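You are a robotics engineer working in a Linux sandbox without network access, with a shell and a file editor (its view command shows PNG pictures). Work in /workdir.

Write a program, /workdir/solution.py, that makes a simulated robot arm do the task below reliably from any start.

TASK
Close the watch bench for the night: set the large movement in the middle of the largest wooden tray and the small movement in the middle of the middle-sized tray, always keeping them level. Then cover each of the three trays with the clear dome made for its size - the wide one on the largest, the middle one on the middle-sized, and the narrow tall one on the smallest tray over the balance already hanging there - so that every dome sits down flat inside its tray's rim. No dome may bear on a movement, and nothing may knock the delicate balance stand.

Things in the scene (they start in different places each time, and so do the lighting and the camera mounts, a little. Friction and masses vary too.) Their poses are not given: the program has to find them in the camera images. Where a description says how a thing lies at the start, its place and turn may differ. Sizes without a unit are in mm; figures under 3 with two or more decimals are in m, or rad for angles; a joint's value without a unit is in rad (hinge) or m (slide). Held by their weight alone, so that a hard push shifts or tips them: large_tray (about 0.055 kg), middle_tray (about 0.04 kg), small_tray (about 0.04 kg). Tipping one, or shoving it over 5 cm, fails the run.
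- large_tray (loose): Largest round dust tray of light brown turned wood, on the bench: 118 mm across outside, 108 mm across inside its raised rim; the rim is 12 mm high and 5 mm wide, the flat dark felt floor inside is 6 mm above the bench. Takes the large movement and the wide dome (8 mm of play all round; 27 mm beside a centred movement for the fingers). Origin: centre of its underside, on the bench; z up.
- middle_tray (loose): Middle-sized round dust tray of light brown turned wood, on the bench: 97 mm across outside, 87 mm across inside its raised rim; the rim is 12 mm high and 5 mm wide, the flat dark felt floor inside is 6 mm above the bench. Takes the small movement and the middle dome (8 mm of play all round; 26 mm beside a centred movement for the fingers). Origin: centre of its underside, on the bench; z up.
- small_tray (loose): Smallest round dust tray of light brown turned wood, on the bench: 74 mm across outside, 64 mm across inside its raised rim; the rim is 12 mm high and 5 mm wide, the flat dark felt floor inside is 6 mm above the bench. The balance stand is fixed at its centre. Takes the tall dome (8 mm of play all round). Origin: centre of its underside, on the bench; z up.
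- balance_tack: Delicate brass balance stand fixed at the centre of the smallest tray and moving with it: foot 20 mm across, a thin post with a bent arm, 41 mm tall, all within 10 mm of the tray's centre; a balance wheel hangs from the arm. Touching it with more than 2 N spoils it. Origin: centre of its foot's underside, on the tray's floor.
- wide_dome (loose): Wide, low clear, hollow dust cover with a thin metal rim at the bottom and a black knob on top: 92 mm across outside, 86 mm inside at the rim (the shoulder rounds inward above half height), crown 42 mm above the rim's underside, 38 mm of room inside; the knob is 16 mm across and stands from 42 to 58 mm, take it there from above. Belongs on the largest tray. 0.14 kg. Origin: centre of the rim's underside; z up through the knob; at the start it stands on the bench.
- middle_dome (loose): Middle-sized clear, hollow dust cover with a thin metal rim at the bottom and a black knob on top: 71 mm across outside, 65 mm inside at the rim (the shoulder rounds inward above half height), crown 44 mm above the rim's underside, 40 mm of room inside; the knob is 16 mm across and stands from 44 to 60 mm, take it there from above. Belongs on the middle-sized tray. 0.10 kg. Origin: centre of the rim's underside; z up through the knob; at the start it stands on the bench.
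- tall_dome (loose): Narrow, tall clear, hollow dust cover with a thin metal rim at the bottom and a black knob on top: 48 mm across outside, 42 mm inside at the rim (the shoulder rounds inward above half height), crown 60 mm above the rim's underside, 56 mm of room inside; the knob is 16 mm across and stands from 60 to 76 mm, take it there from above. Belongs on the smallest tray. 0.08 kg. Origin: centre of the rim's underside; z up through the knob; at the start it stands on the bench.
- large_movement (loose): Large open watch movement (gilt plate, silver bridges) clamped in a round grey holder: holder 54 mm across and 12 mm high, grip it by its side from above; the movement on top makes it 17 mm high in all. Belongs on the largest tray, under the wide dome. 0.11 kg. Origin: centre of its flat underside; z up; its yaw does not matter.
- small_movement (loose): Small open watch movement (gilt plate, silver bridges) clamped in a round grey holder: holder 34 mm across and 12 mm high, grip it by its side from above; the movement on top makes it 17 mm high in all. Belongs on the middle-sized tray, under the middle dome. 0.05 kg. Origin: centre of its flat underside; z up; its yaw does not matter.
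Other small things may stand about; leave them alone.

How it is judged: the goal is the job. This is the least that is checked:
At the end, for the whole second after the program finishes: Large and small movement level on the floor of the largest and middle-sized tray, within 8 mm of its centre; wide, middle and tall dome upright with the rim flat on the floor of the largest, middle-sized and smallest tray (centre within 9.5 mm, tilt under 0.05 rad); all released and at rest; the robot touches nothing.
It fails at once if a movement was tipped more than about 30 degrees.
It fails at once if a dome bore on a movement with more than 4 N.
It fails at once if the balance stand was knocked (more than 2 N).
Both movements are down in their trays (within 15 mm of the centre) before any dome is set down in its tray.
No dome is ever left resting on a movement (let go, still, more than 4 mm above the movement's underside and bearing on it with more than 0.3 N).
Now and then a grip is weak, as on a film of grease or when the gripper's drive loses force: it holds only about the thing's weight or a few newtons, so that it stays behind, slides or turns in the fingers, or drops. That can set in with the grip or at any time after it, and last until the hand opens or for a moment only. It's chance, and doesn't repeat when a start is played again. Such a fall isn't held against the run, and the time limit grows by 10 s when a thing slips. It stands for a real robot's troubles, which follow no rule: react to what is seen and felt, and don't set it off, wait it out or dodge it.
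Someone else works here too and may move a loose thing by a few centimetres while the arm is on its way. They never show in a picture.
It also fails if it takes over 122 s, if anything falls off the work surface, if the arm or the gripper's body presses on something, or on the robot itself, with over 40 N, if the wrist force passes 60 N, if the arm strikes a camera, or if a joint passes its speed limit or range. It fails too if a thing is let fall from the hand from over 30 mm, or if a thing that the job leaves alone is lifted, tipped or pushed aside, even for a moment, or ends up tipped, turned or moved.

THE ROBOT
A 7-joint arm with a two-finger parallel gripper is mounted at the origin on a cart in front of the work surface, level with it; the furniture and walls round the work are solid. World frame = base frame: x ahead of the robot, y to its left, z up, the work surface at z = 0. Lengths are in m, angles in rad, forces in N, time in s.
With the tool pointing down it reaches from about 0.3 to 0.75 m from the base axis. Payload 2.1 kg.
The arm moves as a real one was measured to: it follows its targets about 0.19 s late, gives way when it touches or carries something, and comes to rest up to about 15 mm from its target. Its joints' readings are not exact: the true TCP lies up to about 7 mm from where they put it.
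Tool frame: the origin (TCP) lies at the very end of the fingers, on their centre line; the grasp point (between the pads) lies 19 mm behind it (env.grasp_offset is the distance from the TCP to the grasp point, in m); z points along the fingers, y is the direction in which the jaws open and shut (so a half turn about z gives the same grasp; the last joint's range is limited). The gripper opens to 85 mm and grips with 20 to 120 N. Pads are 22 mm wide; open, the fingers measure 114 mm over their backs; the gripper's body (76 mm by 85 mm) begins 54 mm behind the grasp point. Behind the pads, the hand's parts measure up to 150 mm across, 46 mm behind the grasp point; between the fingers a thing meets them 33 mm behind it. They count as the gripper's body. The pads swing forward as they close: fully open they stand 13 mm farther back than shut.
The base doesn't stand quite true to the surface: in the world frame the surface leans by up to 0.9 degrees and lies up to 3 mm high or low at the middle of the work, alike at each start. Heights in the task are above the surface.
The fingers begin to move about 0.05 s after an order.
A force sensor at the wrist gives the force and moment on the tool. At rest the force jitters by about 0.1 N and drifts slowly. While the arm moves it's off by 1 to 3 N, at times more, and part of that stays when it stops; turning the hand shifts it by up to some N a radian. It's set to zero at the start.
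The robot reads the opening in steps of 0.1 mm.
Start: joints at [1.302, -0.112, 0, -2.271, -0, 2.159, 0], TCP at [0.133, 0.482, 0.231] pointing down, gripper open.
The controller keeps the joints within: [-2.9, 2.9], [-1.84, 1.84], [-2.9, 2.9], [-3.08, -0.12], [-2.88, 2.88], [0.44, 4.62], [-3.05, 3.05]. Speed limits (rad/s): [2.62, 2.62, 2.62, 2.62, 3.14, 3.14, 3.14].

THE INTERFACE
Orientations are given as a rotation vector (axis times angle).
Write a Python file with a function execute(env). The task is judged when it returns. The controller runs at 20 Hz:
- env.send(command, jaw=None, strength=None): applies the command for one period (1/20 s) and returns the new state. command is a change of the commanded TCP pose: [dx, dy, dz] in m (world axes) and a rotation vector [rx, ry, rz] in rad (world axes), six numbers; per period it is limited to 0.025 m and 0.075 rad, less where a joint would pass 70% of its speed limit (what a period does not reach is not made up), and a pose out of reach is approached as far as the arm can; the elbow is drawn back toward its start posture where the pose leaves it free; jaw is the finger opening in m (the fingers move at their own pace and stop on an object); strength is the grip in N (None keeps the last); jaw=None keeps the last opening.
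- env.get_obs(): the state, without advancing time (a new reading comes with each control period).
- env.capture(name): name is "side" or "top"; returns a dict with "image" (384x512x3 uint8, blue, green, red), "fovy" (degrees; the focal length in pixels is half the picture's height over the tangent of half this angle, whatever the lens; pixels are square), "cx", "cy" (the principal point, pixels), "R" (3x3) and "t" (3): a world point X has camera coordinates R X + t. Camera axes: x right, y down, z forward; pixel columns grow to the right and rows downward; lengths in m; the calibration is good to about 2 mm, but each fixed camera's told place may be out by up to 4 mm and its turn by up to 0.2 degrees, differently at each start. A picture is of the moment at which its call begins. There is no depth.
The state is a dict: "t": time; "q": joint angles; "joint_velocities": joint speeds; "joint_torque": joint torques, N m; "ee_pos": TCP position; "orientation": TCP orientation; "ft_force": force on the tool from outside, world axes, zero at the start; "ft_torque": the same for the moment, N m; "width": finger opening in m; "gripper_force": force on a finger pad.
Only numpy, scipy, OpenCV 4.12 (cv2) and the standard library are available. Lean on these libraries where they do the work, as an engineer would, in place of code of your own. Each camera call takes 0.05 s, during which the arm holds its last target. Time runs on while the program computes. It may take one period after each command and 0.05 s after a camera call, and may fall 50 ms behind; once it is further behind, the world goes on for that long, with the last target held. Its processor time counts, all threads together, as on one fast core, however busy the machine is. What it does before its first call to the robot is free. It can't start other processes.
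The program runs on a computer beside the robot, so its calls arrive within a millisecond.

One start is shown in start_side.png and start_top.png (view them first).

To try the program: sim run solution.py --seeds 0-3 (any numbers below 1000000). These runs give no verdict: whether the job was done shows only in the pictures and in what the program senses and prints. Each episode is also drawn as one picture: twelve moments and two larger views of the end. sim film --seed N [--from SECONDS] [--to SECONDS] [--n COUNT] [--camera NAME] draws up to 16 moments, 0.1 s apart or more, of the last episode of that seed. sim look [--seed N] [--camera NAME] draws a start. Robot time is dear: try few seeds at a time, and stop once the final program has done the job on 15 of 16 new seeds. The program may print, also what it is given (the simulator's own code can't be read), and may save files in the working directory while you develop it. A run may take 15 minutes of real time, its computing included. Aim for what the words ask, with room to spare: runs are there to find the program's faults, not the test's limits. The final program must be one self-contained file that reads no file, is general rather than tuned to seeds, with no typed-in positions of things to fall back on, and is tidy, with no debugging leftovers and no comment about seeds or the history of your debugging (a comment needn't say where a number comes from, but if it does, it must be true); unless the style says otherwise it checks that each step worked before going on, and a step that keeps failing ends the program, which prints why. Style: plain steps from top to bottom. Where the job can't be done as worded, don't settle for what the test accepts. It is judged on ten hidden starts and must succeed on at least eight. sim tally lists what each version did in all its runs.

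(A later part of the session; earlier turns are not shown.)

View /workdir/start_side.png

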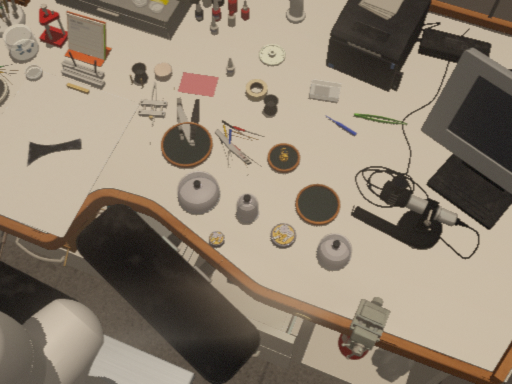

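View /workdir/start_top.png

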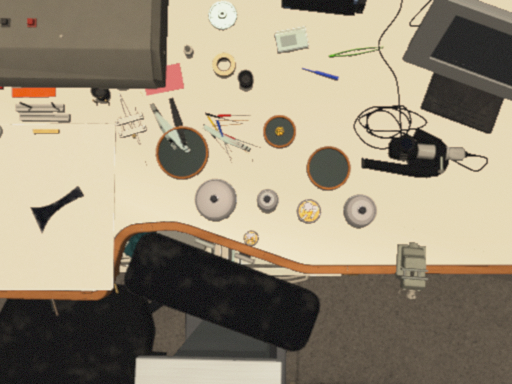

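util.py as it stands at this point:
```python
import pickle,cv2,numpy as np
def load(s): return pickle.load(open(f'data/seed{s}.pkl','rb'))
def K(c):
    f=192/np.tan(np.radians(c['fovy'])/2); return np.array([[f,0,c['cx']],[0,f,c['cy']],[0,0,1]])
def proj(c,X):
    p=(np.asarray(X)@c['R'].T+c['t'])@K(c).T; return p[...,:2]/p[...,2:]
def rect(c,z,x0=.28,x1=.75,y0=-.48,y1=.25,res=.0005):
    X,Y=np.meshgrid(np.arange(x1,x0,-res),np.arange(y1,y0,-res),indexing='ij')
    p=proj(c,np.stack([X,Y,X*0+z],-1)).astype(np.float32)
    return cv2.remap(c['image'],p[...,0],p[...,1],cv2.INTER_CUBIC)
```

```bash
cd /workdir; python3 -c "import matplotlib; print(matplotlib.__version__)"; python3 - <<'E'
from util import *
np.set_printoptions(precision=1,suppress=True,linewidth=200)
log,pics=pickle.load(open('data/probe2.pkl','rb'))
for l in log:
    t=l['t']
    if 2.4<t<5.2 or 7<t<10.8 or 14.7<t<17.4 or 20.6<t<23.7:
        print('%.2f'%t,l['cmd']*1e3,(l['ee_pos']-l['cmd'])*1e3,l['ee_pos'][2].round(4),l['ft_force'],'%.1f %.1f'%(l['width']*1e3,l['gripper_force']),l['ft_torque']*100)
E
```

View /workdir/pics/film_21_11.png

```text
2.45 [424.5  73.8 153.7] [-16.7  40.3  15.4] 0.1692 [-0.1  0.4  0.9] 85.4 0.0 [ 8.7 -0.2  0.4]
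2.50 [428.  63. 150.] [-16.6  41.7  16.5] 0.1665 [-0.4  0.2  1.1] 85.4 0.0 [ 7.7 -0.4  0.4]
2.55 [431.5  52.2 146.3] [-16.4  42.2  17.1] 0.1634 [-0.1  0.3  1.1] 85.4 0.0 [ 6.3 -0.9  0.3]
2.60 [434.9  41.5 142.6] [-16.2  41.8  17.4] 0.16 [-0.4  0.6  0.9] 85.4 0.0 [ 4.8 -1.6  1.1]
2.65 [438.3  31.1 139. ] [-16.1  40.7  17.3] 0.1563 [0.6 0.1 0.4] 85.4 0.0 [ 2.2 -3.1 -0.2]
2.70 [441.5  21.1 135.6] [-16.2  39.   16.9] 0.1524 [0.3 0.1 0.7] 85.4 0.0 [ 2.2 -2.8  0.3]
2.75 [444.5  11.8 132.3] [-16.4  36.7  16.1] 0.1485 [-0.1  0.   0.2] 85.4 0.0 [ 0.6 -2.2 -0.2]
2.80 [447.3   3.2 129.4] [-16.7  33.9  15.1] 0.1444 [ 1.5 -1.5  0.5] 85.4 0.0 [ 0.5 -1.3  0.3]
2.85 [449.7  -4.5 126.7] [-17.   30.7  13.8] 0.1405 [-0.  -0.6  0.7] 85.4 0.0 [-1.2 -0.4  0.2]
2.90 [451.9 -11.1 124.4] [-17.1  27.3  12.5] 0.1369 [-0.1 -0.2  0.4] 85.4 0.0 [-1.8  0.6  0.7]
2.95 [453.6 -16.5 122.6] [-16.8  23.7  11.1] 0.1337 [-0.2 -0.7  0.6] 85.4 0.0 [-2.1  0.1  0.5]
3.00 [454.9 -20.6 121.2] [-16.   19.6   9.6] 0.1308 [-0.1 -0.1  0.1] 85.4 0.0 [-1.9  0.1 -0.2]
3.05 [455.7 -23.1 120.3] [-14.8  15.    8. ] 0.1283 [ 0.1 -0.7  0.2] 85.4 0.0 [-2.7 -0.7  0.2]
3.10 [456. -24. 120.] [-13.1   9.8   6.1] 0.1261 [ 0.1 -1.1  0.4] 85.4 0.0 [-2.9 -1.   0.4]
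3.15 [456. -24. 120.] [-11.4   4.8   4.2] 0.1242 [-0.2 -0.3  0.2] 85.4 0.0 [-2.1 -1.1  0.6]
3.20 [456. -24. 120.] [-10.    0.8   2.6] 0.1226 [-0.3 -0.9 -0.1] 85.4 0.0 [-4.2 -3.3  0.6]
3.25 [456. -24. 120.] [-9.  -2.   1.4] 0.1214 [ 0.  -0.9 -0.4] 85.4 0.0 [-3.8 -1.9  0.7]
3.30 [456. -24. 120.] [-8.2 -3.5  0.6] 0.1206 [-0.2 -0.7 -0.3] 85.4 0.0 [-2.3 -1.3  0.4]
3.35 [456. -24. 120.] [-7.7 -3.9  0. ] 0.12 [-0.3 -0.3 -0.1] 85.4 0.0 [-0.3 -1.7  0.9]
3.40 [456. -24. 120.] [-7.3 -3.6 -0.2] 0.1198 [-0.1 -0.  -0.1] 85.4 0.0 [ 1.7 -1.5  0.5]
3.45 [456. -24. 120.] [-6.9 -3.  -0.3] 0.1197 [0.1 0.  0.3] 85.4 0.0 [ 3.5 -1.9  1.2]
3.50 [456. -24. 120.] [-6.7 -2.3 -0.3] 0.1197 [-0.   0.2  0.3] 85.4 0.0 [ 5.1 -1.9  1. ]
3.55 [456. -24. 120.] [-6.6 -1.7 -0.3] 0.1197 [-0.4  0.   0.5] 85.4 0.0 [ 5.1 -0.8  0.3]
3.60 [456. -24. 120.] [-6.5 -1.3 -0.2] 0.1198 [-0.2 -0.1  0.2] 85.4 0.0 [ 4.8 -0.5  0.4]
3.65 [456. -24. 120.] [-6.4 -1.2 -0.1] 0.1199 [-0.2 -0.   0.3] 85.4 0.0 [ 4.8 -0.4  0.6]
3.70 [456. -24. 120.] [-6.4 -1.1 -0. ] 0.12 [-0.4 -0.   0.2] 85.4 0.0 [ 4.9 -0.1  0.4]
3.85 [456.  -24.  119.1] [-6.3 -1.5  1. ] 0.1201 [ 0.2 -0.   0.3] 85.4 0.0 [ 4.7 -0.9  0.2]
3.90 [456.  -24.  116.7] [-6.3 -1.7  3.5] 0.1202 [-0.1 -0.  -0. ] 85.4 0.0 [ 3.2 -0.7  0.7]
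3.95 [456.  -24.  112.9] [-6.4 -1.8  7.2] 0.1201 [-0.3  0.1  0.3] 85.4 0.0 [3.4 0.2 0.1]
4.00 [456.  -24.  108.1] [-6.2 -1.7 11.7] 0.1199 [-0.  -0.1  0.6] 85.4 0.0 [ 4. -0.  1.]
4.05 [456.  -24.  102.5] [-5.8 -1.6 16.6] 0.1191 [-0.4  0.1  0.8] 85.4 0.0 [ 3.5  0.3 -0.1]
4.10 [456.  -24.   96.4] [-5.2 -1.5 21.3] 0.1177 [-0.3 -0.4  0.6] 85.4 0.0 [3.5 0.2 0.5]
4.15 [456. -24.  90.] [-4.4 -1.4 25.3] 0.1153 [-0.7 -0.3  0.5] 85.4 0.0 [ 4.7  0.7 -0.5]
4.20 [456.  -24.   83.6] [-3.5 -1.2 28.4] 0.112 [-0.7  0.1  0.2] 85.4 0.0 [ 3.8 -0.7  0.3]
4.25 [456.  -24.   77.5] [-2.7 -1.1 30.1] 0.1076 [-0.3  0.6  0.3] 85.4 0.0 [ 3.3 -1.   0.1]
4.30 [456.  -24.   71.9] [-2.1 -1.  30.3] 0.1022 [-0.4  0.1 -0.6] 85.4 0.0 [ 2.5 -1.1  0.4]
4.35 [456.  -24.   67.1] [-1.8 -0.9 29.1] 0.0962 [ 0.6 -0.3  0.3] 85.4 0.0 [ 4.  -2.1 -0.5]
4.40 [456.  -24.   63.3] [-1.8 -0.8 26.4] 0.0897 [0.2 0.3 0.4] 85.4 0.0 [ 3.8 -0.9  0.7]
4.45 [456.  -24.   60.9] [-2.  -0.8 22.3] 0.0832 [-0.3  0.4  0.3] 85.4 0.0 [ 3.8 -1.  -0.7]
4.50 [456. -24.  60.] [-2.2 -0.8 16.9] 0.0769 [-0.4 -0.3 -0.1] 85.4 0.0 [ 3.7 -0.6 -0. ]
4.55 [456. -24.  60.] [-2.4 -1.  11.4] 0.0714 [-0.5  0.2 -0.3] 85.4 0.0 [ 3.8 -1.6  0.2]
4.60 [456. -24.  60.] [-2.8 -1.1  6.6] 0.0666 [-0.6  0.5 -0.3] 85.4 0.0 [ 5.3 -1.8  0.7]
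4.65 [456. -24.  60.] [-3.2 -1.4  3. ] 0.063 [-0.2  0.1 -0.6] 85.4 0.0 [ 4.  -0.3 -0.4]
4.70 [456. -24.  60.] [-3.6 -1.5  0.5] 0.0605 [-0.3 -0.1 -0.7] 85.4 0.0 [ 5.  -1.4 -0.7]
4.75 [456. -24.  60.] [-3.8 -1.7 -0.9] 0.0591 [ 0.1  0.4 -0.5] 85.4 0.0 [ 4.4 -1.3 -0.6]
4.80 [456. -24.  60.] [-3.9 -1.7 -1.4] 0.0586 [-0.   0.2 -0. ] 85.4 0.0 [ 5.2 -0.7  0.6]
4.85 [456. -24.  60.] [-3.8 -1.7 -1.5] 0.0585 [0.2 0.1 0.5] 85.4 0.0 [ 4.7 -2.9 -0.2]
4.90 [456. -24.  60.] [-3.7 -1.8 -1.5] 0.0585 [-0.2  0.2  0.2] 85.4 0.0 [ 4.7 -1.8  0. ]
4.95 [456. -24.  60.] [-3.6 -1.8 -1.5] 0.0585 [-0.2  0.   0.1] 85.4 0.0 [ 3.6 -2.2 -0.3]
5.00 [456. -24.  60.] [-3.6 -1.8 -1.6] 0.0584 [-0.2 -0.1  0.2] 85.4 0.0 [ 4.1 -2.  -0.3]
5.05 [456. -24.  60.] [-3.6 -1.8 -1.6] 0.0584 [-0.1  0.1  0.1] 85.4 0.0 [ 4.1 -2.2  0.2]
5.10 [456. -24.  60.] [-3.6 -1.7 -1.6] 0.0584 [-0.3 -0.1  0.2] 85.4 0.0 [ 3.7 -1.2 -0.1]
7.05 [456. -24.  25.] [-4.1 -0.5 -0.5] 0.0245 [-0.4  0.3  0.3] 60.0 0.0 [ 3.9 -0.4  0.3]
7.10 [456. -24.  25.] [-4.1 -0.4 -0.5] 0.0245 [-0.5  0.   0.3] 60.0 0.0 [ 4.  -1.7 -0.1]
7.15 [456. -24.  24.] [-4.1 -0.4  0.5] 0.0245 [-0.2  0.3  0.3] 60.0 0.0 [ 2.8 -1.   0.4]
7.20 [456. -24.  23.] [-4.1 -0.3  1.4] 0.0244 [-0.4  0.2  0.3] 60.0 0.0 [ 3.4 -1.  -0.3]
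7.25 [456. -24.  22.] [-4.1 -0.3  2.4] 0.0244 [-0.3  0.4  0.4] 60.0 0.0 [ 3.6 -1.6  0.7]
7.30 [456. -24.  21.] [-4.  -0.2  3.5] 0.0245 [-0.4  0.   0.3] 60.0 0.0 [ 3.2 -2.   0.2]
7.35 [456. -24.  20.] [-3.8 -0.2  4.4] 0.0244 [-0.3  0.2  0.2] 60.0 0.0 [ 3.8 -0.9  0.7]
7.40 [456. -24.  19.] [-3.7 -0.1  5.2] 0.0242 [-0.4  0.3  0.4] 60.0 0.0 [ 2.5 -0.7  0. ]
7.45 [456. -24.  18.] [-3.6 -0.1  5.8] 0.0238 [-0.4  0.2  0.5] 60.0 0.0 [ 3.1 -1.2 -0.6]
7.50 [456. -24.  17.] [-3.5 -0.   6.2] 0.0232 [-0.3  0.1  0.4] 60.0 0.0 [ 3.4 -1.8  1.5]
7.55 [456. -24.  16.] [-3.6 -0.   6.4] 0.0224 [-0.5 -0.1  0.4] 60.0 0.0 [ 4.1 -1.3  0.7]
7.60 [456. -24.  15.] [-3.6 -0.   6.5] 0.0215 [-0.3 -0.2  0.3] 60.0 0.0 [ 2.9 -1.1 -0.5]
7.65 [456. -24.  14.] [-3.7 -0.   6.4] 0.0204 [-0.1  0.   0.4] 60.0 0.0 [ 3.7 -0.8 -0. ]
7.70 [456. -24.  13.] [-3.8 -0.   6.3] 0.0193 [-0.2  0.   0.5] 60.0 0.0 [ 3.4 -0.1 -0.2]
7.75 [456. -24.  12.] [-4.  -0.   6.2] 0.0182 [-0.1 -0.1  0.5] 60.0 0.0 [ 3.1 -1.1 -0.2]
7.80 [456. -24.  11.] [-4.1  0.   6.1] 0.0171 [-0.1 -0.1  0.4] 60.0 0.0 [ 3.6 -1.2 -0.4]
7.85 [456. -24.  10.] [-4.2  0.   6. ] 0.016 [-0.  -0.   0.1] 60.0 0.0 [ 4.  -1.4  0.1]
7.90 [456. -24.   9.] [-4.3  0.   5.9] 0.0149 [-0.5 -0.1  0.1] 60.0 0.0 [ 2.8 -0.6  0.7]
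7.95 [456. -24.   8.] [-4.5  0.   5.9] 0.0139 [-0.4  0.3  0.3] 60.0 0.0 [ 1.7 -1.9  1.3]
8.00 [456. -24.   7.] [-4.6  0.   5.9] 0.0129 [-0.3  0.   0.5] 60.0 0.0 [ 3.3 -1.2 -0.2]
8.05 [456. -24.   6.] [-4.7  0.   5.9] 0.0119 [-0.5 -0.3  0.2] 60.0 0.0 [ 3.7 -1.8  0.2]
8.10 [456. -24.   5.] [-4.8  0.1  5.9] 0.0109 [-0.1  0.   0.4] 60.0 0.0 [ 2.8 -1.4  0.2]
8.15 [456. -24.   4.] [-4.9  0.1  5.9] 0.0099 [ 0.2 -0.   0.1] 60.0 0.0 [ 2.6 -1.1 -0.3]
8.20 [456. -24.   3.] [-5.   0.1  5.9] 0.0089 [ 0.1 -0.   0.2] 60.0 0.0 [ 2.7  0.1 -0.2]
8.25 [456. -24.   2.] [-5.1  0.1  6. ] 0.008 [-0.3 -0.2  0.2] 60.0 0.0 [ 3.9 -1.9  0. ]
8.30 [456. -24.   1.] [-5.2  0.1  6. ] 0.007 [-0.2 -0.3  0.4] 60.0 0.0 [ 4.  -0.9  0.9]
8.35 [456. -24.  -0.] [-5.3  0.1  6. ] 0.006 [-0.1 -0.2  0. ] 60.0 0.0 [ 2.9 -1.  -0.7]
8.40 [456. -24.  -1.] [-5.4  0.1  6. ] 0.005 [-0.3 -0.1  0.2] 60.0 0.0 [ 3.3 -0.7 -0.2]
8.45 [456. -24.  -2.] [-5.5  0.1  6.1] 0.0041 [-0.5 -0.2  0.2] 60.0 0.0 [ 3.4 -0.1  0.2]
8.50 [456. -24.  -3.] [-5.7  0.2  6.1] 0.0031 [-0.1 -0.  -0.1] 60.0 0.0 [ 3.  -0.6 -0.2]
8.55 [456. -24.  -4.] [-5.8  0.2  6.1] 0.0021 [-0.2 -0.1  0.1] 60.0 0.0 [ 3.2 -0.5  0.2]
8.60 [456. -24.  -5.] [-5.9  0.2  6.1] 0.0011 [-0.4 -0.2  0.1] 60.0 0.0 [ 3.3 -1.8  0.8]
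8.65 [456. -24.  -6.] [-6.1  0.2  6.1] 0.0001 [-0.2  0.   0.2] 60.0 0.0 [ 3.1 -0.9  0.5]
8.70 [456. -24.  -7.] [-6.2  0.2  6.1] -0.0009 [-0.2  0.1  0.3] 60.0 0.0 [ 3.4 -1.4  0.3]
8.75 [456. -24.  -8.] [-6.3  0.2  6.2] -0.0018 [-0.4  0.   0.1] 60.0 0.0 [ 3.6 -2.1 -0. ]
8.80 [456. -24.  -9.] [-6.4  0.2  6.2] -0.0028 [-0.3 -0.1  0.5] 60.0 0.0 [ 3.3 -1.1 -0.5]
8.85 [456. -24. -10.] [-6.4  0.2  6.2] -0.0038 [-1.8 -0.4  6.1] 60.0 3.6 [-23.7  17.1  -2. ]
8.90 [456. -24. -11.] [-6.2  0.2  7.2] -0.0038 [-6.3  0.4  8.6] 60.0 3.9 [ -7.2 154.9 -15.1]
8.95 [456. -24. -11.] [-6.2  0.2  7.2] -0.0038 [-6.2  0.9 10.4] 60.0 5.1 [  8.3 143.7 -12.1]
9.00 [456. -24. -11.] [-6.2  0.2  7.2] -0.0038 [-6.2  0.8 10.8] 60.0 5.5 [  3.9 146.7 -12.6]
9.05 [456. -24. -11.] [-6.2  0.2  7.2] -0.0038 [-6.6  0.8 10.6] 60.0 5.1 [ -0.2 154.3 -14.2]
9.10 [456. -24. -11.] [-6.2  0.2  7.2] -0.0038 [-6.6  0.3 11. ] 60.0 5.3 [ -5.6 157.6 -14. ]
9.15 [456. -24. -11.] [-6.2  0.2  7.2] -0.0038 [-6.6  0.3 11.9] 60.0 5.9 [-10.8 155.9 -15.4]
9.20 [456. -24. -11.] [-6.2  0.2  7.2] -0.0038 [-6.7  0.4 12.4] 60.0 6.1 [-11.3 158.1 -14.7]
9.25 [456. -24. -11.] [-6.2  0.2  7.2] -0.0038 [-6.9  0.4 12.6] 60.0 6.1 [ -7.8 159.5 -14.5]
9.30 [456. -24. -11.] [-6.2  0.2  7.2] -0.0038 [-6.8  0.5 12.9] 60.0 6.2 [ -9.3 159.2 -14.9]
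9.35 [456. -24. -11.] [-6.2  0.2  7.2] -0.0038 [-6.7  0.5 12.8] 60.0 6.2 [ -9.7 160.5 -15.4]
9.40 [456. -24. -11.] [-6.2  0.2  7.2] -0.0038 [-6.8  0.6 12.8] 60.0 6.2 [-10.8 160.9 -15.1]
9.45 [456. -24. -11.] [-6.2  0.2  7.2] -0.0038 [-6.9  0.5 12.9] 60.0 6.2 [-11.4 160.9 -15.1]
9.50 [456. -24. -11.] [-6.2  0.2  7.2] -0.0038 [-6.8  0.4 12.7] 60.0 6.2 [-10.7 160.7 -15.2]
9.55 [456. -24. -11.] [-6.2  0.2  7.2] -0.0038 [-6.9  0.7 12.9] 60.0 6.2 [-12.4 161.3 -14.9]
9.60 [456. -24. -11.] [-6.2  0.2  7.2] -0.0038 [-6.9  0.5 12.9] 60.0 6.2 [-12.4 161.4 -14. ]
9.75 [456.  -24.  -10.1] [-6.2  0.2  6.3] -0.0038 [-7.1  0.6 13. ] 60.0 6.2 [-11.  161.5 -15.2]
9.80 [456.  -24.   -7.3] [-6.1  0.2  3.6] -0.0038 [-7.   0.5 12.7] 60.0 6.1 [-11.7 161.1 -14.2]
9.85 [456. -24.  -3.] [-6.1  0.2 -0.7] -0.0037 [-6.8  0.5 11.8] 60.0 5.6 [-10.2 157.9 -13.6]
9.90 [456.  -24.    2.6] [-6.1  0.2 -6.3] -0.0037 [-6.4  0.3  9.4] 60.0 4.6 [ -6.5 151.1 -12.6]
9.95 [456.  -24.    9.5] [ -6.    0.3 -13.1] -0.0036 [-6.   0.3  6.3] 60.0 3.0 [ -1.4 139.5 -12.8]
10.00 [456.  -24.   17.3] [ -5.7   0.3 -20.7] -0.0034 [-0.7  0.2 -0.1] 60.0 0.0 [2.4 3.9 0.9]
10.05 [456.  -24.   25.9] [ -4.5   0.4 -28.6] -0.0027 [-0.5 -0.1 -0.4] 60.0 0.0 [2.2 3.5 0.4]
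10.10 [456.  -24.   35.1] [ -2.7   0.5 -36. ] -0.0009 [ 0.2  0.7 -0.4] 60.0 0.0 [ 3.  -1.2 -0.4]
10.15 [456.  -24.   44.7] [ -1.1   0.6 -42.4] 0.0023 [ 0.1  0.2 -0.7] 60.0 0.0 [1.9 0.2 0.2]
10.20 [456.  -24.   54.5] [  0.2   0.9 -47.5] 0.007 [-0.2 -0.3 -1.4] 60.0 0.0 [ 2.5  1.5 -0.1]
10.25 [456.  -24.   64.3] [  1.5   1.3 -50.8] 0.0135 [ 0.1 -0.2 -1.1] 60.0 0.0 [ 2.1 -0.7  0.4]
10.30 [456.  -24.   73.9] [  2.9   1.7 -52.4] 0.0214 [ 0.2 -0.7 -0.9] 60.0 0.0 [ 1.5 -0.9 -0.7]
10.35 [456.  -24.   83.1] [  4.2   2.2 -52.4] 0.0307 [ 0.2 -0.4 -1. ] 60.0 0.0 [ 1.6 -0.9  0.5]
10.40 [456.  -24.   91.7] [  5.4   2.6 -50.9] 0.0408 [ 0.2 -0.3 -0.1] 60.0 0.0 [ 1.7 -1.3  0.4]
10.45 [456.  -24.   99.5] [  6.3   2.8 -48.2] 0.0513 [ 0.   0.8 -0.1] 60.0 0.0 [ 1.2 -1.1 -0.4]
10.50 [456.  -24.  106.4] [  7.    3.  -44.4] 0.062 [ 0.8  0.3 -0.3] 60.0 0.0 [ 1.3 -1.8  0. ]
10.55 [456. -24. 112.] [  7.3   3.1 -39.7] 0.0724 [0.7 0.2 0.1] 60.0 0.0 [ 0.9 -0.5  0.5]
10.60 [456.  -24.  116.3] [  7.4   3.2 -34.2] 0.0822 [ 0.2 -0.2  0.5] 60.0 0.0 [ 0.6  0.3 -0.4]
10.65 [456.  -24.  119.1] [  7.1   3.2 -28. ] 0.091 [-0.4  0.3  0.9] 60.0 0.0 [-0.3 -0.5 -0.5]
10.70 [456. -24. 120.] [  6.8   3.1 -21.2] 0.0988 [-0.3  0.2  1.1] 60.0 0.0 [0.5 0.3 0.9]
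10.75 [456.8 -24.4 120. ] [  5.5   3.6 -14.8] 0.1052 [-0.4 -0.2  0.8] 60.0 0.0 [ 1.2  3.  -0.4]
14.85 [529. -64.  48.] [-4.   2.4 -0.7] 0.0473 [-0.4 -0.   0.5] 60.0 0.0 [ 2.5 -2.1 -0.4]
14.90 [529. -64.  48.] [-4.   2.4 -0.7] 0.0473 [-0.1  0.1  0.5] 54.1 0.0 [ 1.5 -1.9  0.6]
14.95 [529. -64.  48.] [-4.   2.4 -0.7] 0.0473 [-0.3  0.   0.4] 46.9 0.0 [ 1.9 -2.2  0.6]
15.00 [529. -64.  48.] [-4.   2.4 -0.7] 0.0473 [-0.3  0.1  0.2] 39.2 0.0 [ 1.5 -0.7  0.2]
15.05 [529. -64.  48.] [-3.8  2.3 -0.6] 0.0474 [ 0.1 -0.7  1.3] 31.8 0.4 [-19.3 -16.   -0.6]
15.10 [529. -64.  48.] [-3.3  1.9 -0.4] 0.0476 [ 0.4 -0.5  1.3] 24.2 0.5 [-22.5 -15.7   0.6]
15.15 [529. -64.  48.] [-3.   1.5 -0.3] 0.0477 [ 0.2 -0.7  1.1] 16.8 0.4 [-20.  -15.4  -0.4]
15.20 [529. -64.  48.] [-2.8  1.4 -0.2] 0.0478 [-0.8 -0.1  2.8] 13.9 39.0 [-3.4 14.6 -0.1]
15.25 [529. -64.  48.] [-2.8  1.5 -0.2] 0.0478 [-0.6 -0.3  2.4] 13.9 39.0 [-11.8   9.9   0.5]
15.30 [529. -64.  48.] [-2.8  1.5 -0.2] 0.0478 [-0.7 -0.4  2.5] 13.9 39.0 [-9.6 13.   1. ]
15.35 [529. -64.  48.] [-2.8  1.5 -0.2] 0.0478 [-0.8 -0.3  2.4] 13.9 39.0 [-10.4  12.    0.2]
15.40 [529. -64.  48.] [-2.8  1.5 -0.2] 0.0478 [-0.6 -0.4  2.4] 13.9 39.0 [-10.7  11.9   0.1]
15.45 [529. -64.  48.] [-2.8  1.5 -0.2] 0.0478 [-0.8 -0.4  2.6] 13.9 39.0 [-10.2  12.    0.2]
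15.50 [529. -64.  48.] [-2.8  1.5 -0.2] 0.0478 [-0.8 -0.3  2.5] 13.9 39.0 [-11.3  11.1   0.5]
15.55 [529. -64.  48.] [-2.8  1.5 -0.2] 0.0478 [-0.8 -0.2  2.6] 13.9 39.0 [-10.7  11.4   0.5]
15.60 [529. -64.  48.] [-2.8  1.5 -0.2] 0.0478 [-0.8 -0.2  2.5] 13.9 39.0 [-10.9  11.    0.7]
15.65 [529. -64.  48.] [-2.8  1.5 -0.2] 0.0478 [-0.7 -0.2  2.7] 13.9 39.0 [-11.8  10.4   1.2]
15.70 [529. -64.  48.] [-2.8  1.5 -0.2] 0.0478 [-0.7 -0.3  2.7] 13.9 39.0 [-11.3  10.6   0.8]
15.75 [529. -64.  48.] [-2.8  1.5 -0.2] 0.0478 [-0.6 -0.4  2.5] 13.9 39.0 [-11.8  11.4   1.1]
15.80 [529. -64.  48.] [-2.8  1.5 -0.2] 0.0478 [-0.7 -0.2  2.6] 13.9 39.0 [-11.9  11.6   0.8]
15.85 [529. -64.  48.] [-2.8  1.5 -0.2] 0.0478 [-0.7 -0.3  2.6] 13.9 39.0 [-11.4  10.8   0.4]
15.90 [529. -64.  48.] [-2.8  1.5 -0.2] 0.0478 [-0.6 -0.5  2.5] 13.9 39.0 [-12.   10.9   0.7]
16.05 [529.  -64.   48.8] [-2.8  1.5 -1. ] 0.0478 [-0.8 -0.2  2.6] 13.9 39.0 [-12.2  10.5   1.5]
16.10 [529.  -64.   51.1] [-2.8  1.5 -3.3] 0.0478 [-0.8 -0.2  2.5] 13.9 39.0 [-12.7  11.2   0.6]
16.15 [529.  -64.   54.6] [-2.8  1.5 -6.8] 0.0478 [-0.8 -0.3  2.6] 13.9 39.0 [-11.7  13.7   0.8]
16.20 [529.  -64.   59.2] [ -2.7   1.5 -11.4] 0.0479 [-0.7 -0.2  1.6] 13.9 38.9 [-7.3 13.8 -0. ]
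16.25 [529.  -64.   64.7] [ -2.5   1.6 -16.7] 0.048 [-0.3 -0.2 -0.5] 13.9 39.0 [-3.4  4.6 -0.2]
16.30 [529.  -64.   70.8] [ -2.1   1.7 -22.5] 0.0483 [-0.3 -0.2 -1.3] 13.9 39.0 [ 0.6  1.6 -0.3]
16.35 [529.  -64.   77.3] [ -1.4   2.  -28.2] 0.0491 [ 0.  -0.  -1.3] 13.9 39.0 [1.2 3.6 0.1]
16.40 [529. -64.  84.] [ -0.4   2.2 -33.1] 0.0509 [-0.1  0.3 -2.1] 13.9 39.0 [-0.2 -0.5 -0.2]
16.45 [529.  -64.   90.7] [  0.5   2.4 -36.8] 0.0539 [-0.5  0.6 -2.2] 13.9 39.0 [0.5 0.6 0.3]
16.50 [529.  -64.   97.2] [  1.2   2.5 -39.1] 0.0581 [-0.6 -0.2 -1.8] 13.9 39.0 [ 0.9  0.9 -0. ]
16.55 [529.  -64.  103.3] [  2.    2.6 -39.7] 0.0636 [ 0.1 -0.4 -1.8] 13.9 39.0 [0.5 0.5 0.6]
16.60 [529.  -64.  108.8] [  2.8   2.7 -38.7] 0.07 [-0.3  0.1 -1.5] 13.9 39.0 [-0.1  0.1  1.1]
16.65 [529.  -64.  113.4] [  3.4   2.8 -36.4] 0.077 [-0.5  0.1 -1.7] 13.9 39.0 [-0.3 -0.3  0.3]
16.70 [529.  -64.  116.9] [  4.    2.8 -32.7] 0.0842 [-0.6  0.3 -0.5] 13.9 39.0 [ 0.1 -0.3  0.1]
16.75 [529.  -64.  119.2] [  4.4   2.9 -27.9] 0.0912 [-0.6  0.  -0.9] 13.9 39.0 [-1.1  1.   0.3]
16.80 [529. -64. 120.] [  4.6   2.9 -22.3] 0.0977 [-0.3 -0.3 -1. ] 13.9 39.0 [-0.4  0.1  0.3]
16.85 [529. -64. 120.] [  4.6   2.9 -16.7] 0.1033 [-0.1  0.3 -0.1] 13.9 39.0 [-0.4 -0.   0.9]
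16.90 [529. -64. 120.] [  4.4   3.  -12.3] 0.1077 [ 0.   0.4 -0.1] 13.9 39.0 [1.1 2.1 0.4]
16.95 [529. -64. 120.] [ 4.3  3.  -9.1] 0.1109 [-0.4  0.1 -0.6] 13.9 39.0 [0.3 3.2 0.3]
17.00 [529. -64. 120.] [ 4.2  3.  -7.1] 0.1129 [-0.1  0.2 -0.7] 13.9 39.0 [-0.7  2.4  0.2]
17.05 [529. -64. 120.] [ 4.2  3.  -6.3] 0.1137 [-0.4 -0.  -0.6] 13.9 39.0 [-0.2  3.3  0.4]
17.10 [529. -64. 120.] [ 4.1  3.  -6.2] 0.1138 [-0.2 -0.2 -1.3] 13.9 39.0 [-0.9  0.1 -0.4]
17.15 [529. -64. 120.] [ 3.9  3.  -6.2] 0.1138 [-0.2 -0.1 -1. ] 13.9 39.0 [ 0.1  3.3 -0. ]
17.20 [529. -64. 120.] [ 3.8  3.  -6.3] 0.1137 [-0.4 -0.3 -1.4] 13.9 39.0 [-0.3  2.9  0.3]
17.25 [529. -64. 120.] [ 3.7  3.1 -6.3] 0.1137 [-0.2 -0.2 -1.4] 13.9 39.0 [0.3 2.5 0.3]
17.30 [529. -64. 120.] [ 3.7  3.1 -6.3] 0.1137 [-0.3 -0.2 -1.1] 13.9 39.0 [-1.   1.6  0.2]
17.35 [529. -64. 120.] [ 3.7  3.1 -6.3] 0.1137 [-0.4 -0.2 -1.2] 13.9 39.0 [-0.5  2.2 -0.1]
20.75 [575.  91.  79.] [-6.9 -0.2 -3.1] 0.0759 [-0.2  0.1 -1.1] 13.9 39.0 [-0.9 -2.3  0.8]
20.80 [575.  91.  78.] [-6.9 -0.2 -2.2] 0.0758 [-0.3  0.2 -0.9] 13.9 39.0 [ 0.1 -2.5  1. ]
20.85 [575.  91.  77.] [-6.9 -0.2 -1.2] 0.0758 [-0.3  0.1 -1. ] 13.9 39.0 [-0.4 -3.1  0.9]
20.90 [575.  91.  76.] [-6.8 -0.3 -0.1] 0.0759 [-0.6 -0.1 -1. ] 13.9 39.0 [-0.6 -2.5  0.2]
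20.95 [575.  91.  75.] [-6.7 -0.3  0.9] 0.0759 [-0.4  0.1 -1. ] 13.9 39.0 [-0.1 -2.8  0.8]
21.00 [575.  91.  74.] [-6.6 -0.4  1.8] 0.0758 [-0.5  0.1 -0.6] 13.9 39.0 [-0.  -2.7 -0.1]
21.05 [575.  91.  73.] [-6.5 -0.4  2.5] 0.0755 [-0.5  0.1 -0.8] 13.9 39.0 [ 0.2 -2.3  0.6]
21.10 [575.  91.  72.] [-6.3 -0.4  3. ] 0.075 [-0.5  0.2 -1. ] 13.9 39.0 [ 0.7 -2.9  0.7]
21.15 [575.  91.  71.] [-6.3 -0.5  3.3] 0.0743 [-0.1  0.  -0.4] 13.9 39.0 [ 0.5 -3.7  0.4]
21.20 [575.  91.  70.] [-6.2 -0.5  3.4] 0.0734 [ 0.2  0.3 -0.8] 13.9 39.0 [ 0.  -2.8  0.6]
21.25 [575.  91.  69.] [-6.2 -0.5  3.4] 0.0724 [ 0.   0.4 -0.7] 13.9 39.0 [ 0.1 -2.9  0. ]
21.30 [575.  91.  68.] [-6.2 -0.5  3.3] 0.0713 [ 0.2  0.1 -0.7] 13.9 39.0 [-0.3 -3.5  0. ]
21.35 [575.  91.  67.] [-6.1 -0.5  3.2] 0.0702 [-0.1 -0.1 -1. ] 13.9 39.0 [-0.4 -3.   0.3]
21.40 [575.  91.  66.] [-6.1 -0.5  3. ] 0.069 [-0.2 -0.2 -0.9] 13.9 39.0 [ 0.3 -2.9 -0.1]
21.45 [575.  91.  65.] [-6.1 -0.6  2.9] 0.0679 [-0.2 -0.1 -0.6] 13.9 39.0 [-0.4 -2.4  0.8]
21.50 [575.  91.  64.] [-6.1 -0.6  2.8] 0.0668 [-0.1 -0.1 -1.1] 13.9 39.0 [-0.7 -2.8  0.4]
21.55 [575.  91.  63.] [-6.1 -0.6  2.8] 0.0658 [-0.3 -0.1 -1.1] 13.9 39.0 [ 0.2 -3.8  0.6]
21.60 [575.  91.  62.] [-6.1 -0.6  2.7] 0.0647 [-0.3 -0.2 -1.1] 13.9 39.0 [-0.1 -2.4  0. ]
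21.65 [575.  91.  61.] [-6.  -0.6  2.7] 0.0637 [-0.5  0.4 -1.1] 13.9 39.0 [-0.1 -3.6  0.3]
21.70 [575.  91.  60.] [-6.  -0.7  2.7] 0.0627 [-0.6  0.2 -1. ] 13.9 39.0 [ 0.3 -2.9  1. ]
21.75 [575.  91.  59.] [-6.  -0.7  2.8] 0.0618 [-0.3  0.1 -0.8] 13.9 39.0 [-0.6 -2.9  0.1]
21.80 [575.  91.  58.] [-5.9 -0.7  2.8] 0.0608 [-0.3 -0.2  0.1] 13.9 39.1 [-0.3 -4.   0. ]
21.85 [575.  91.  57.] [-5.5 -0.7  3.3] 0.0603 [-0.5 -0.1  1.8] 13.9 39.2 [10.5  7.3  0. ]
21.90 [575.  91.  56.] [-5.3 -0.7  4.2] 0.0602 [-0.7  0.3  1.7] 13.9 39.2 [11.9 15.9  0.4]
21.95 [575.  91.  55.] [-5.3 -0.6  5.2] 0.0602 [-0.7  0.1  1.7] 13.9 39.2 [ 6.1 15.3  1.5]
22.00 [575.  91.  54.] [-5.2 -0.6  6.1] 0.0601 [-1.   0.2  2.3] 13.9 39.2 [ 9.4 18.7  0.6]
22.05 [575.  91.  53.] [-5.1 -0.6  7. ] 0.06 [-0.7  0.3  2.4] 13.9 39.3 [10.  19.5  1.2]
22.10 [575.  91.  52.] [-4.9 -0.5  7.9] 0.0599 [-0.8 -0.1  3.1] 13.9 39.3 [11.  23.4  0.9]
22.15 [575.  91.  51.] [-4.8 -0.5  8.7] 0.0597 [-0.6 -0.   3.8] 13.9 39.4 [13.  28.1  0.7]
22.20 [575.  91.  50.] [-4.6 -0.5  9.6] 0.0596 [-0.8 -0.   4.6] 13.9 39.5 [15.6 31.3  1.5]
22.25 [575.  91.  50.] [-4.5 -0.5  9.5] 0.0595 [-0.7 -0.1  4.6] 13.9 39.5 [16.2 36.   1.2]
22.30 [575.  91.  50.] [-4.3 -0.5  9.4] 0.0594 [-1.1  0.2  4.9] 13.9 39.6 [16.9 38.8  1.7]
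22.35 [575.  91.  50.] [-4.2 -0.5  9.3] 0.0593 [-1.   0.1  5.2] 13.9 39.6 [18.4 41.7  1.8]
22.40 [575.  91.  50.] [-4.2 -0.5  9.3] 0.0593 [-1.  -0.   5.3] 13.9 39.6 [17.6 41.3  1.7]
22.45 [575.  91.  50.] [-4.2 -0.4  9.3] 0.0593 [-0.9 -0.1  5.3] 13.9 39.6 [19.  42.5  2.1]
22.50 [575.  91.  50.] [-4.2 -0.5  9.3] 0.0593 [-0.9 -0.1  5.4] 13.9 39.6 [17.8 41.9  2.1]
22.55 [575.  91.  50.] [-4.2 -0.5  9.3] 0.0593 [-0.9  0.   5.4] 13.9 39.6 [18.8 42.3  3.1]
22.60 [575.  91.  50.] [-4.2 -0.4  9.3] 0.0593 [-1.   0.1  5.4] 13.9 39.6 [18.5 42.8  3. ]
22.65 [575.  91.  50.] [-4.2 -0.4  9.3] 0.0593 [-1.  -0.   5.5] 13.9 39.6 [18.9 43.2  1.8]
22.70 [575.  91.  50.] [-4.2 -0.4  9.3] 0.0593 [-0.9  0.1  5.4] 13.9 39.6 [19.5 43.4  2.9]
22.75 [575.  91.  50.] [-4.2 -0.4  9.3] 0.0593 [-0.9  0.1  5.3] 13.9 39.6 [20.  42.4  1.9]
22.80 [575.  91.  50.] [-4.2 -0.4  9.3] 0.0593 [-0.9 -0.   5.5] 13.9 39.6 [19.9 42.6  2.2]
22.85 [575.  91.  50.] [-4.2 -0.4  9.3] 0.0593 [-0.8  0.2  5.5] 13.9 39.6 [20.4 42.6  2.3]
22.90 [575.  91.  50.] [-4.2 -0.4  9.3] 0.0593 [-1.1  0.1  5.3] 13.9 39.6 [21.  44.9  2.5]
23.05 [575.  91.  50.] [-4.2 -0.4  9.3] 0.0593 [-1.1  0.1  5.4] 13.9 39.6 [20.8 43.4  2.4]
23.10 [575.  91.  50.] [-4.1 -0.5  8.9] 0.0589 [ 0.  -0.1  0.8] 19.9 0.0 [-2.  -3.7  0.6]
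23.15 [575.  91.  50.] [-4.2 -0.7  7.6] 0.0576 [-0.1  0.   0.9] 27.2 0.0 [ 1.9 -1.6 -0.1]
23.20 [575.  91.  50.] [-4.4 -0.9  5.9] 0.0559 [-0.5 -0.1  0.3] 34.6 0.0 [ 2.  -1.3 -0. ]
23.25 [575.  91.  50.] [-4.4 -1.   4.2] 0.0542 [-0.1 -0.4  6.5] 39.8 3.9 [12.9 13.3  0.4]
23.30 [575.  91.  50.] [-4.1 -1.   4.1] 0.0541 [-1.  -0.   4.2] 40.0 1.8 [ 7.7 22.4  1.6]
23.35 [575.  91.  50.] [-3.9 -1.   4.2] 0.0542 [-0.5  0.1  3.6] 40.0 1.6 [-0.1 12.5  1.2]
23.40 [575.  91.  50.] [-3.8 -1.   4.2] 0.0542 [-0.6  0.   3.6] 40.0 1.6 [ 4.2 14.1  1.4]
23.45 [575.  91.  50.] [-3.8 -1.1  4.2] 0.0542 [-0.6 -0.   3.7] 40.0 1.8 [ 5.2 17.1  1.2]
23.50 [575.  91.  50.] [-3.8 -1.1  4.2] 0.0542 [-0.7 -0.   3.6] 40.0 1.8 [ 7.  15.8  1.5]
23.55 [575.  91.  50.] [-3.8 -1.1  4.2] 0.0542 [-0.6  0.   3.6] 40.0 1.8 [ 6.  14.5  0.8]
23.60 [575.  91.  50.] [-3.8 -1.1  4.2] 0.0542 [-0.8  0.   3.8] 40.0 1.8 [ 5.9 16.3  2. ]
23.65 [575.  91.  51.] [-3.8 -1.1  3.2] 0.0542 [-0.7  0.2  3.7] 40.0 1.8 [ 5.7 17.2  1.6]
Traceback (most recent call last):
  File "<string>", line 1, in <module>
    import matplotlib; print(matplotlib.__version__)
    ^^^^^^^^^^^^^^^^^
ModuleNotFoundError: No module named 'matplotlib'
```

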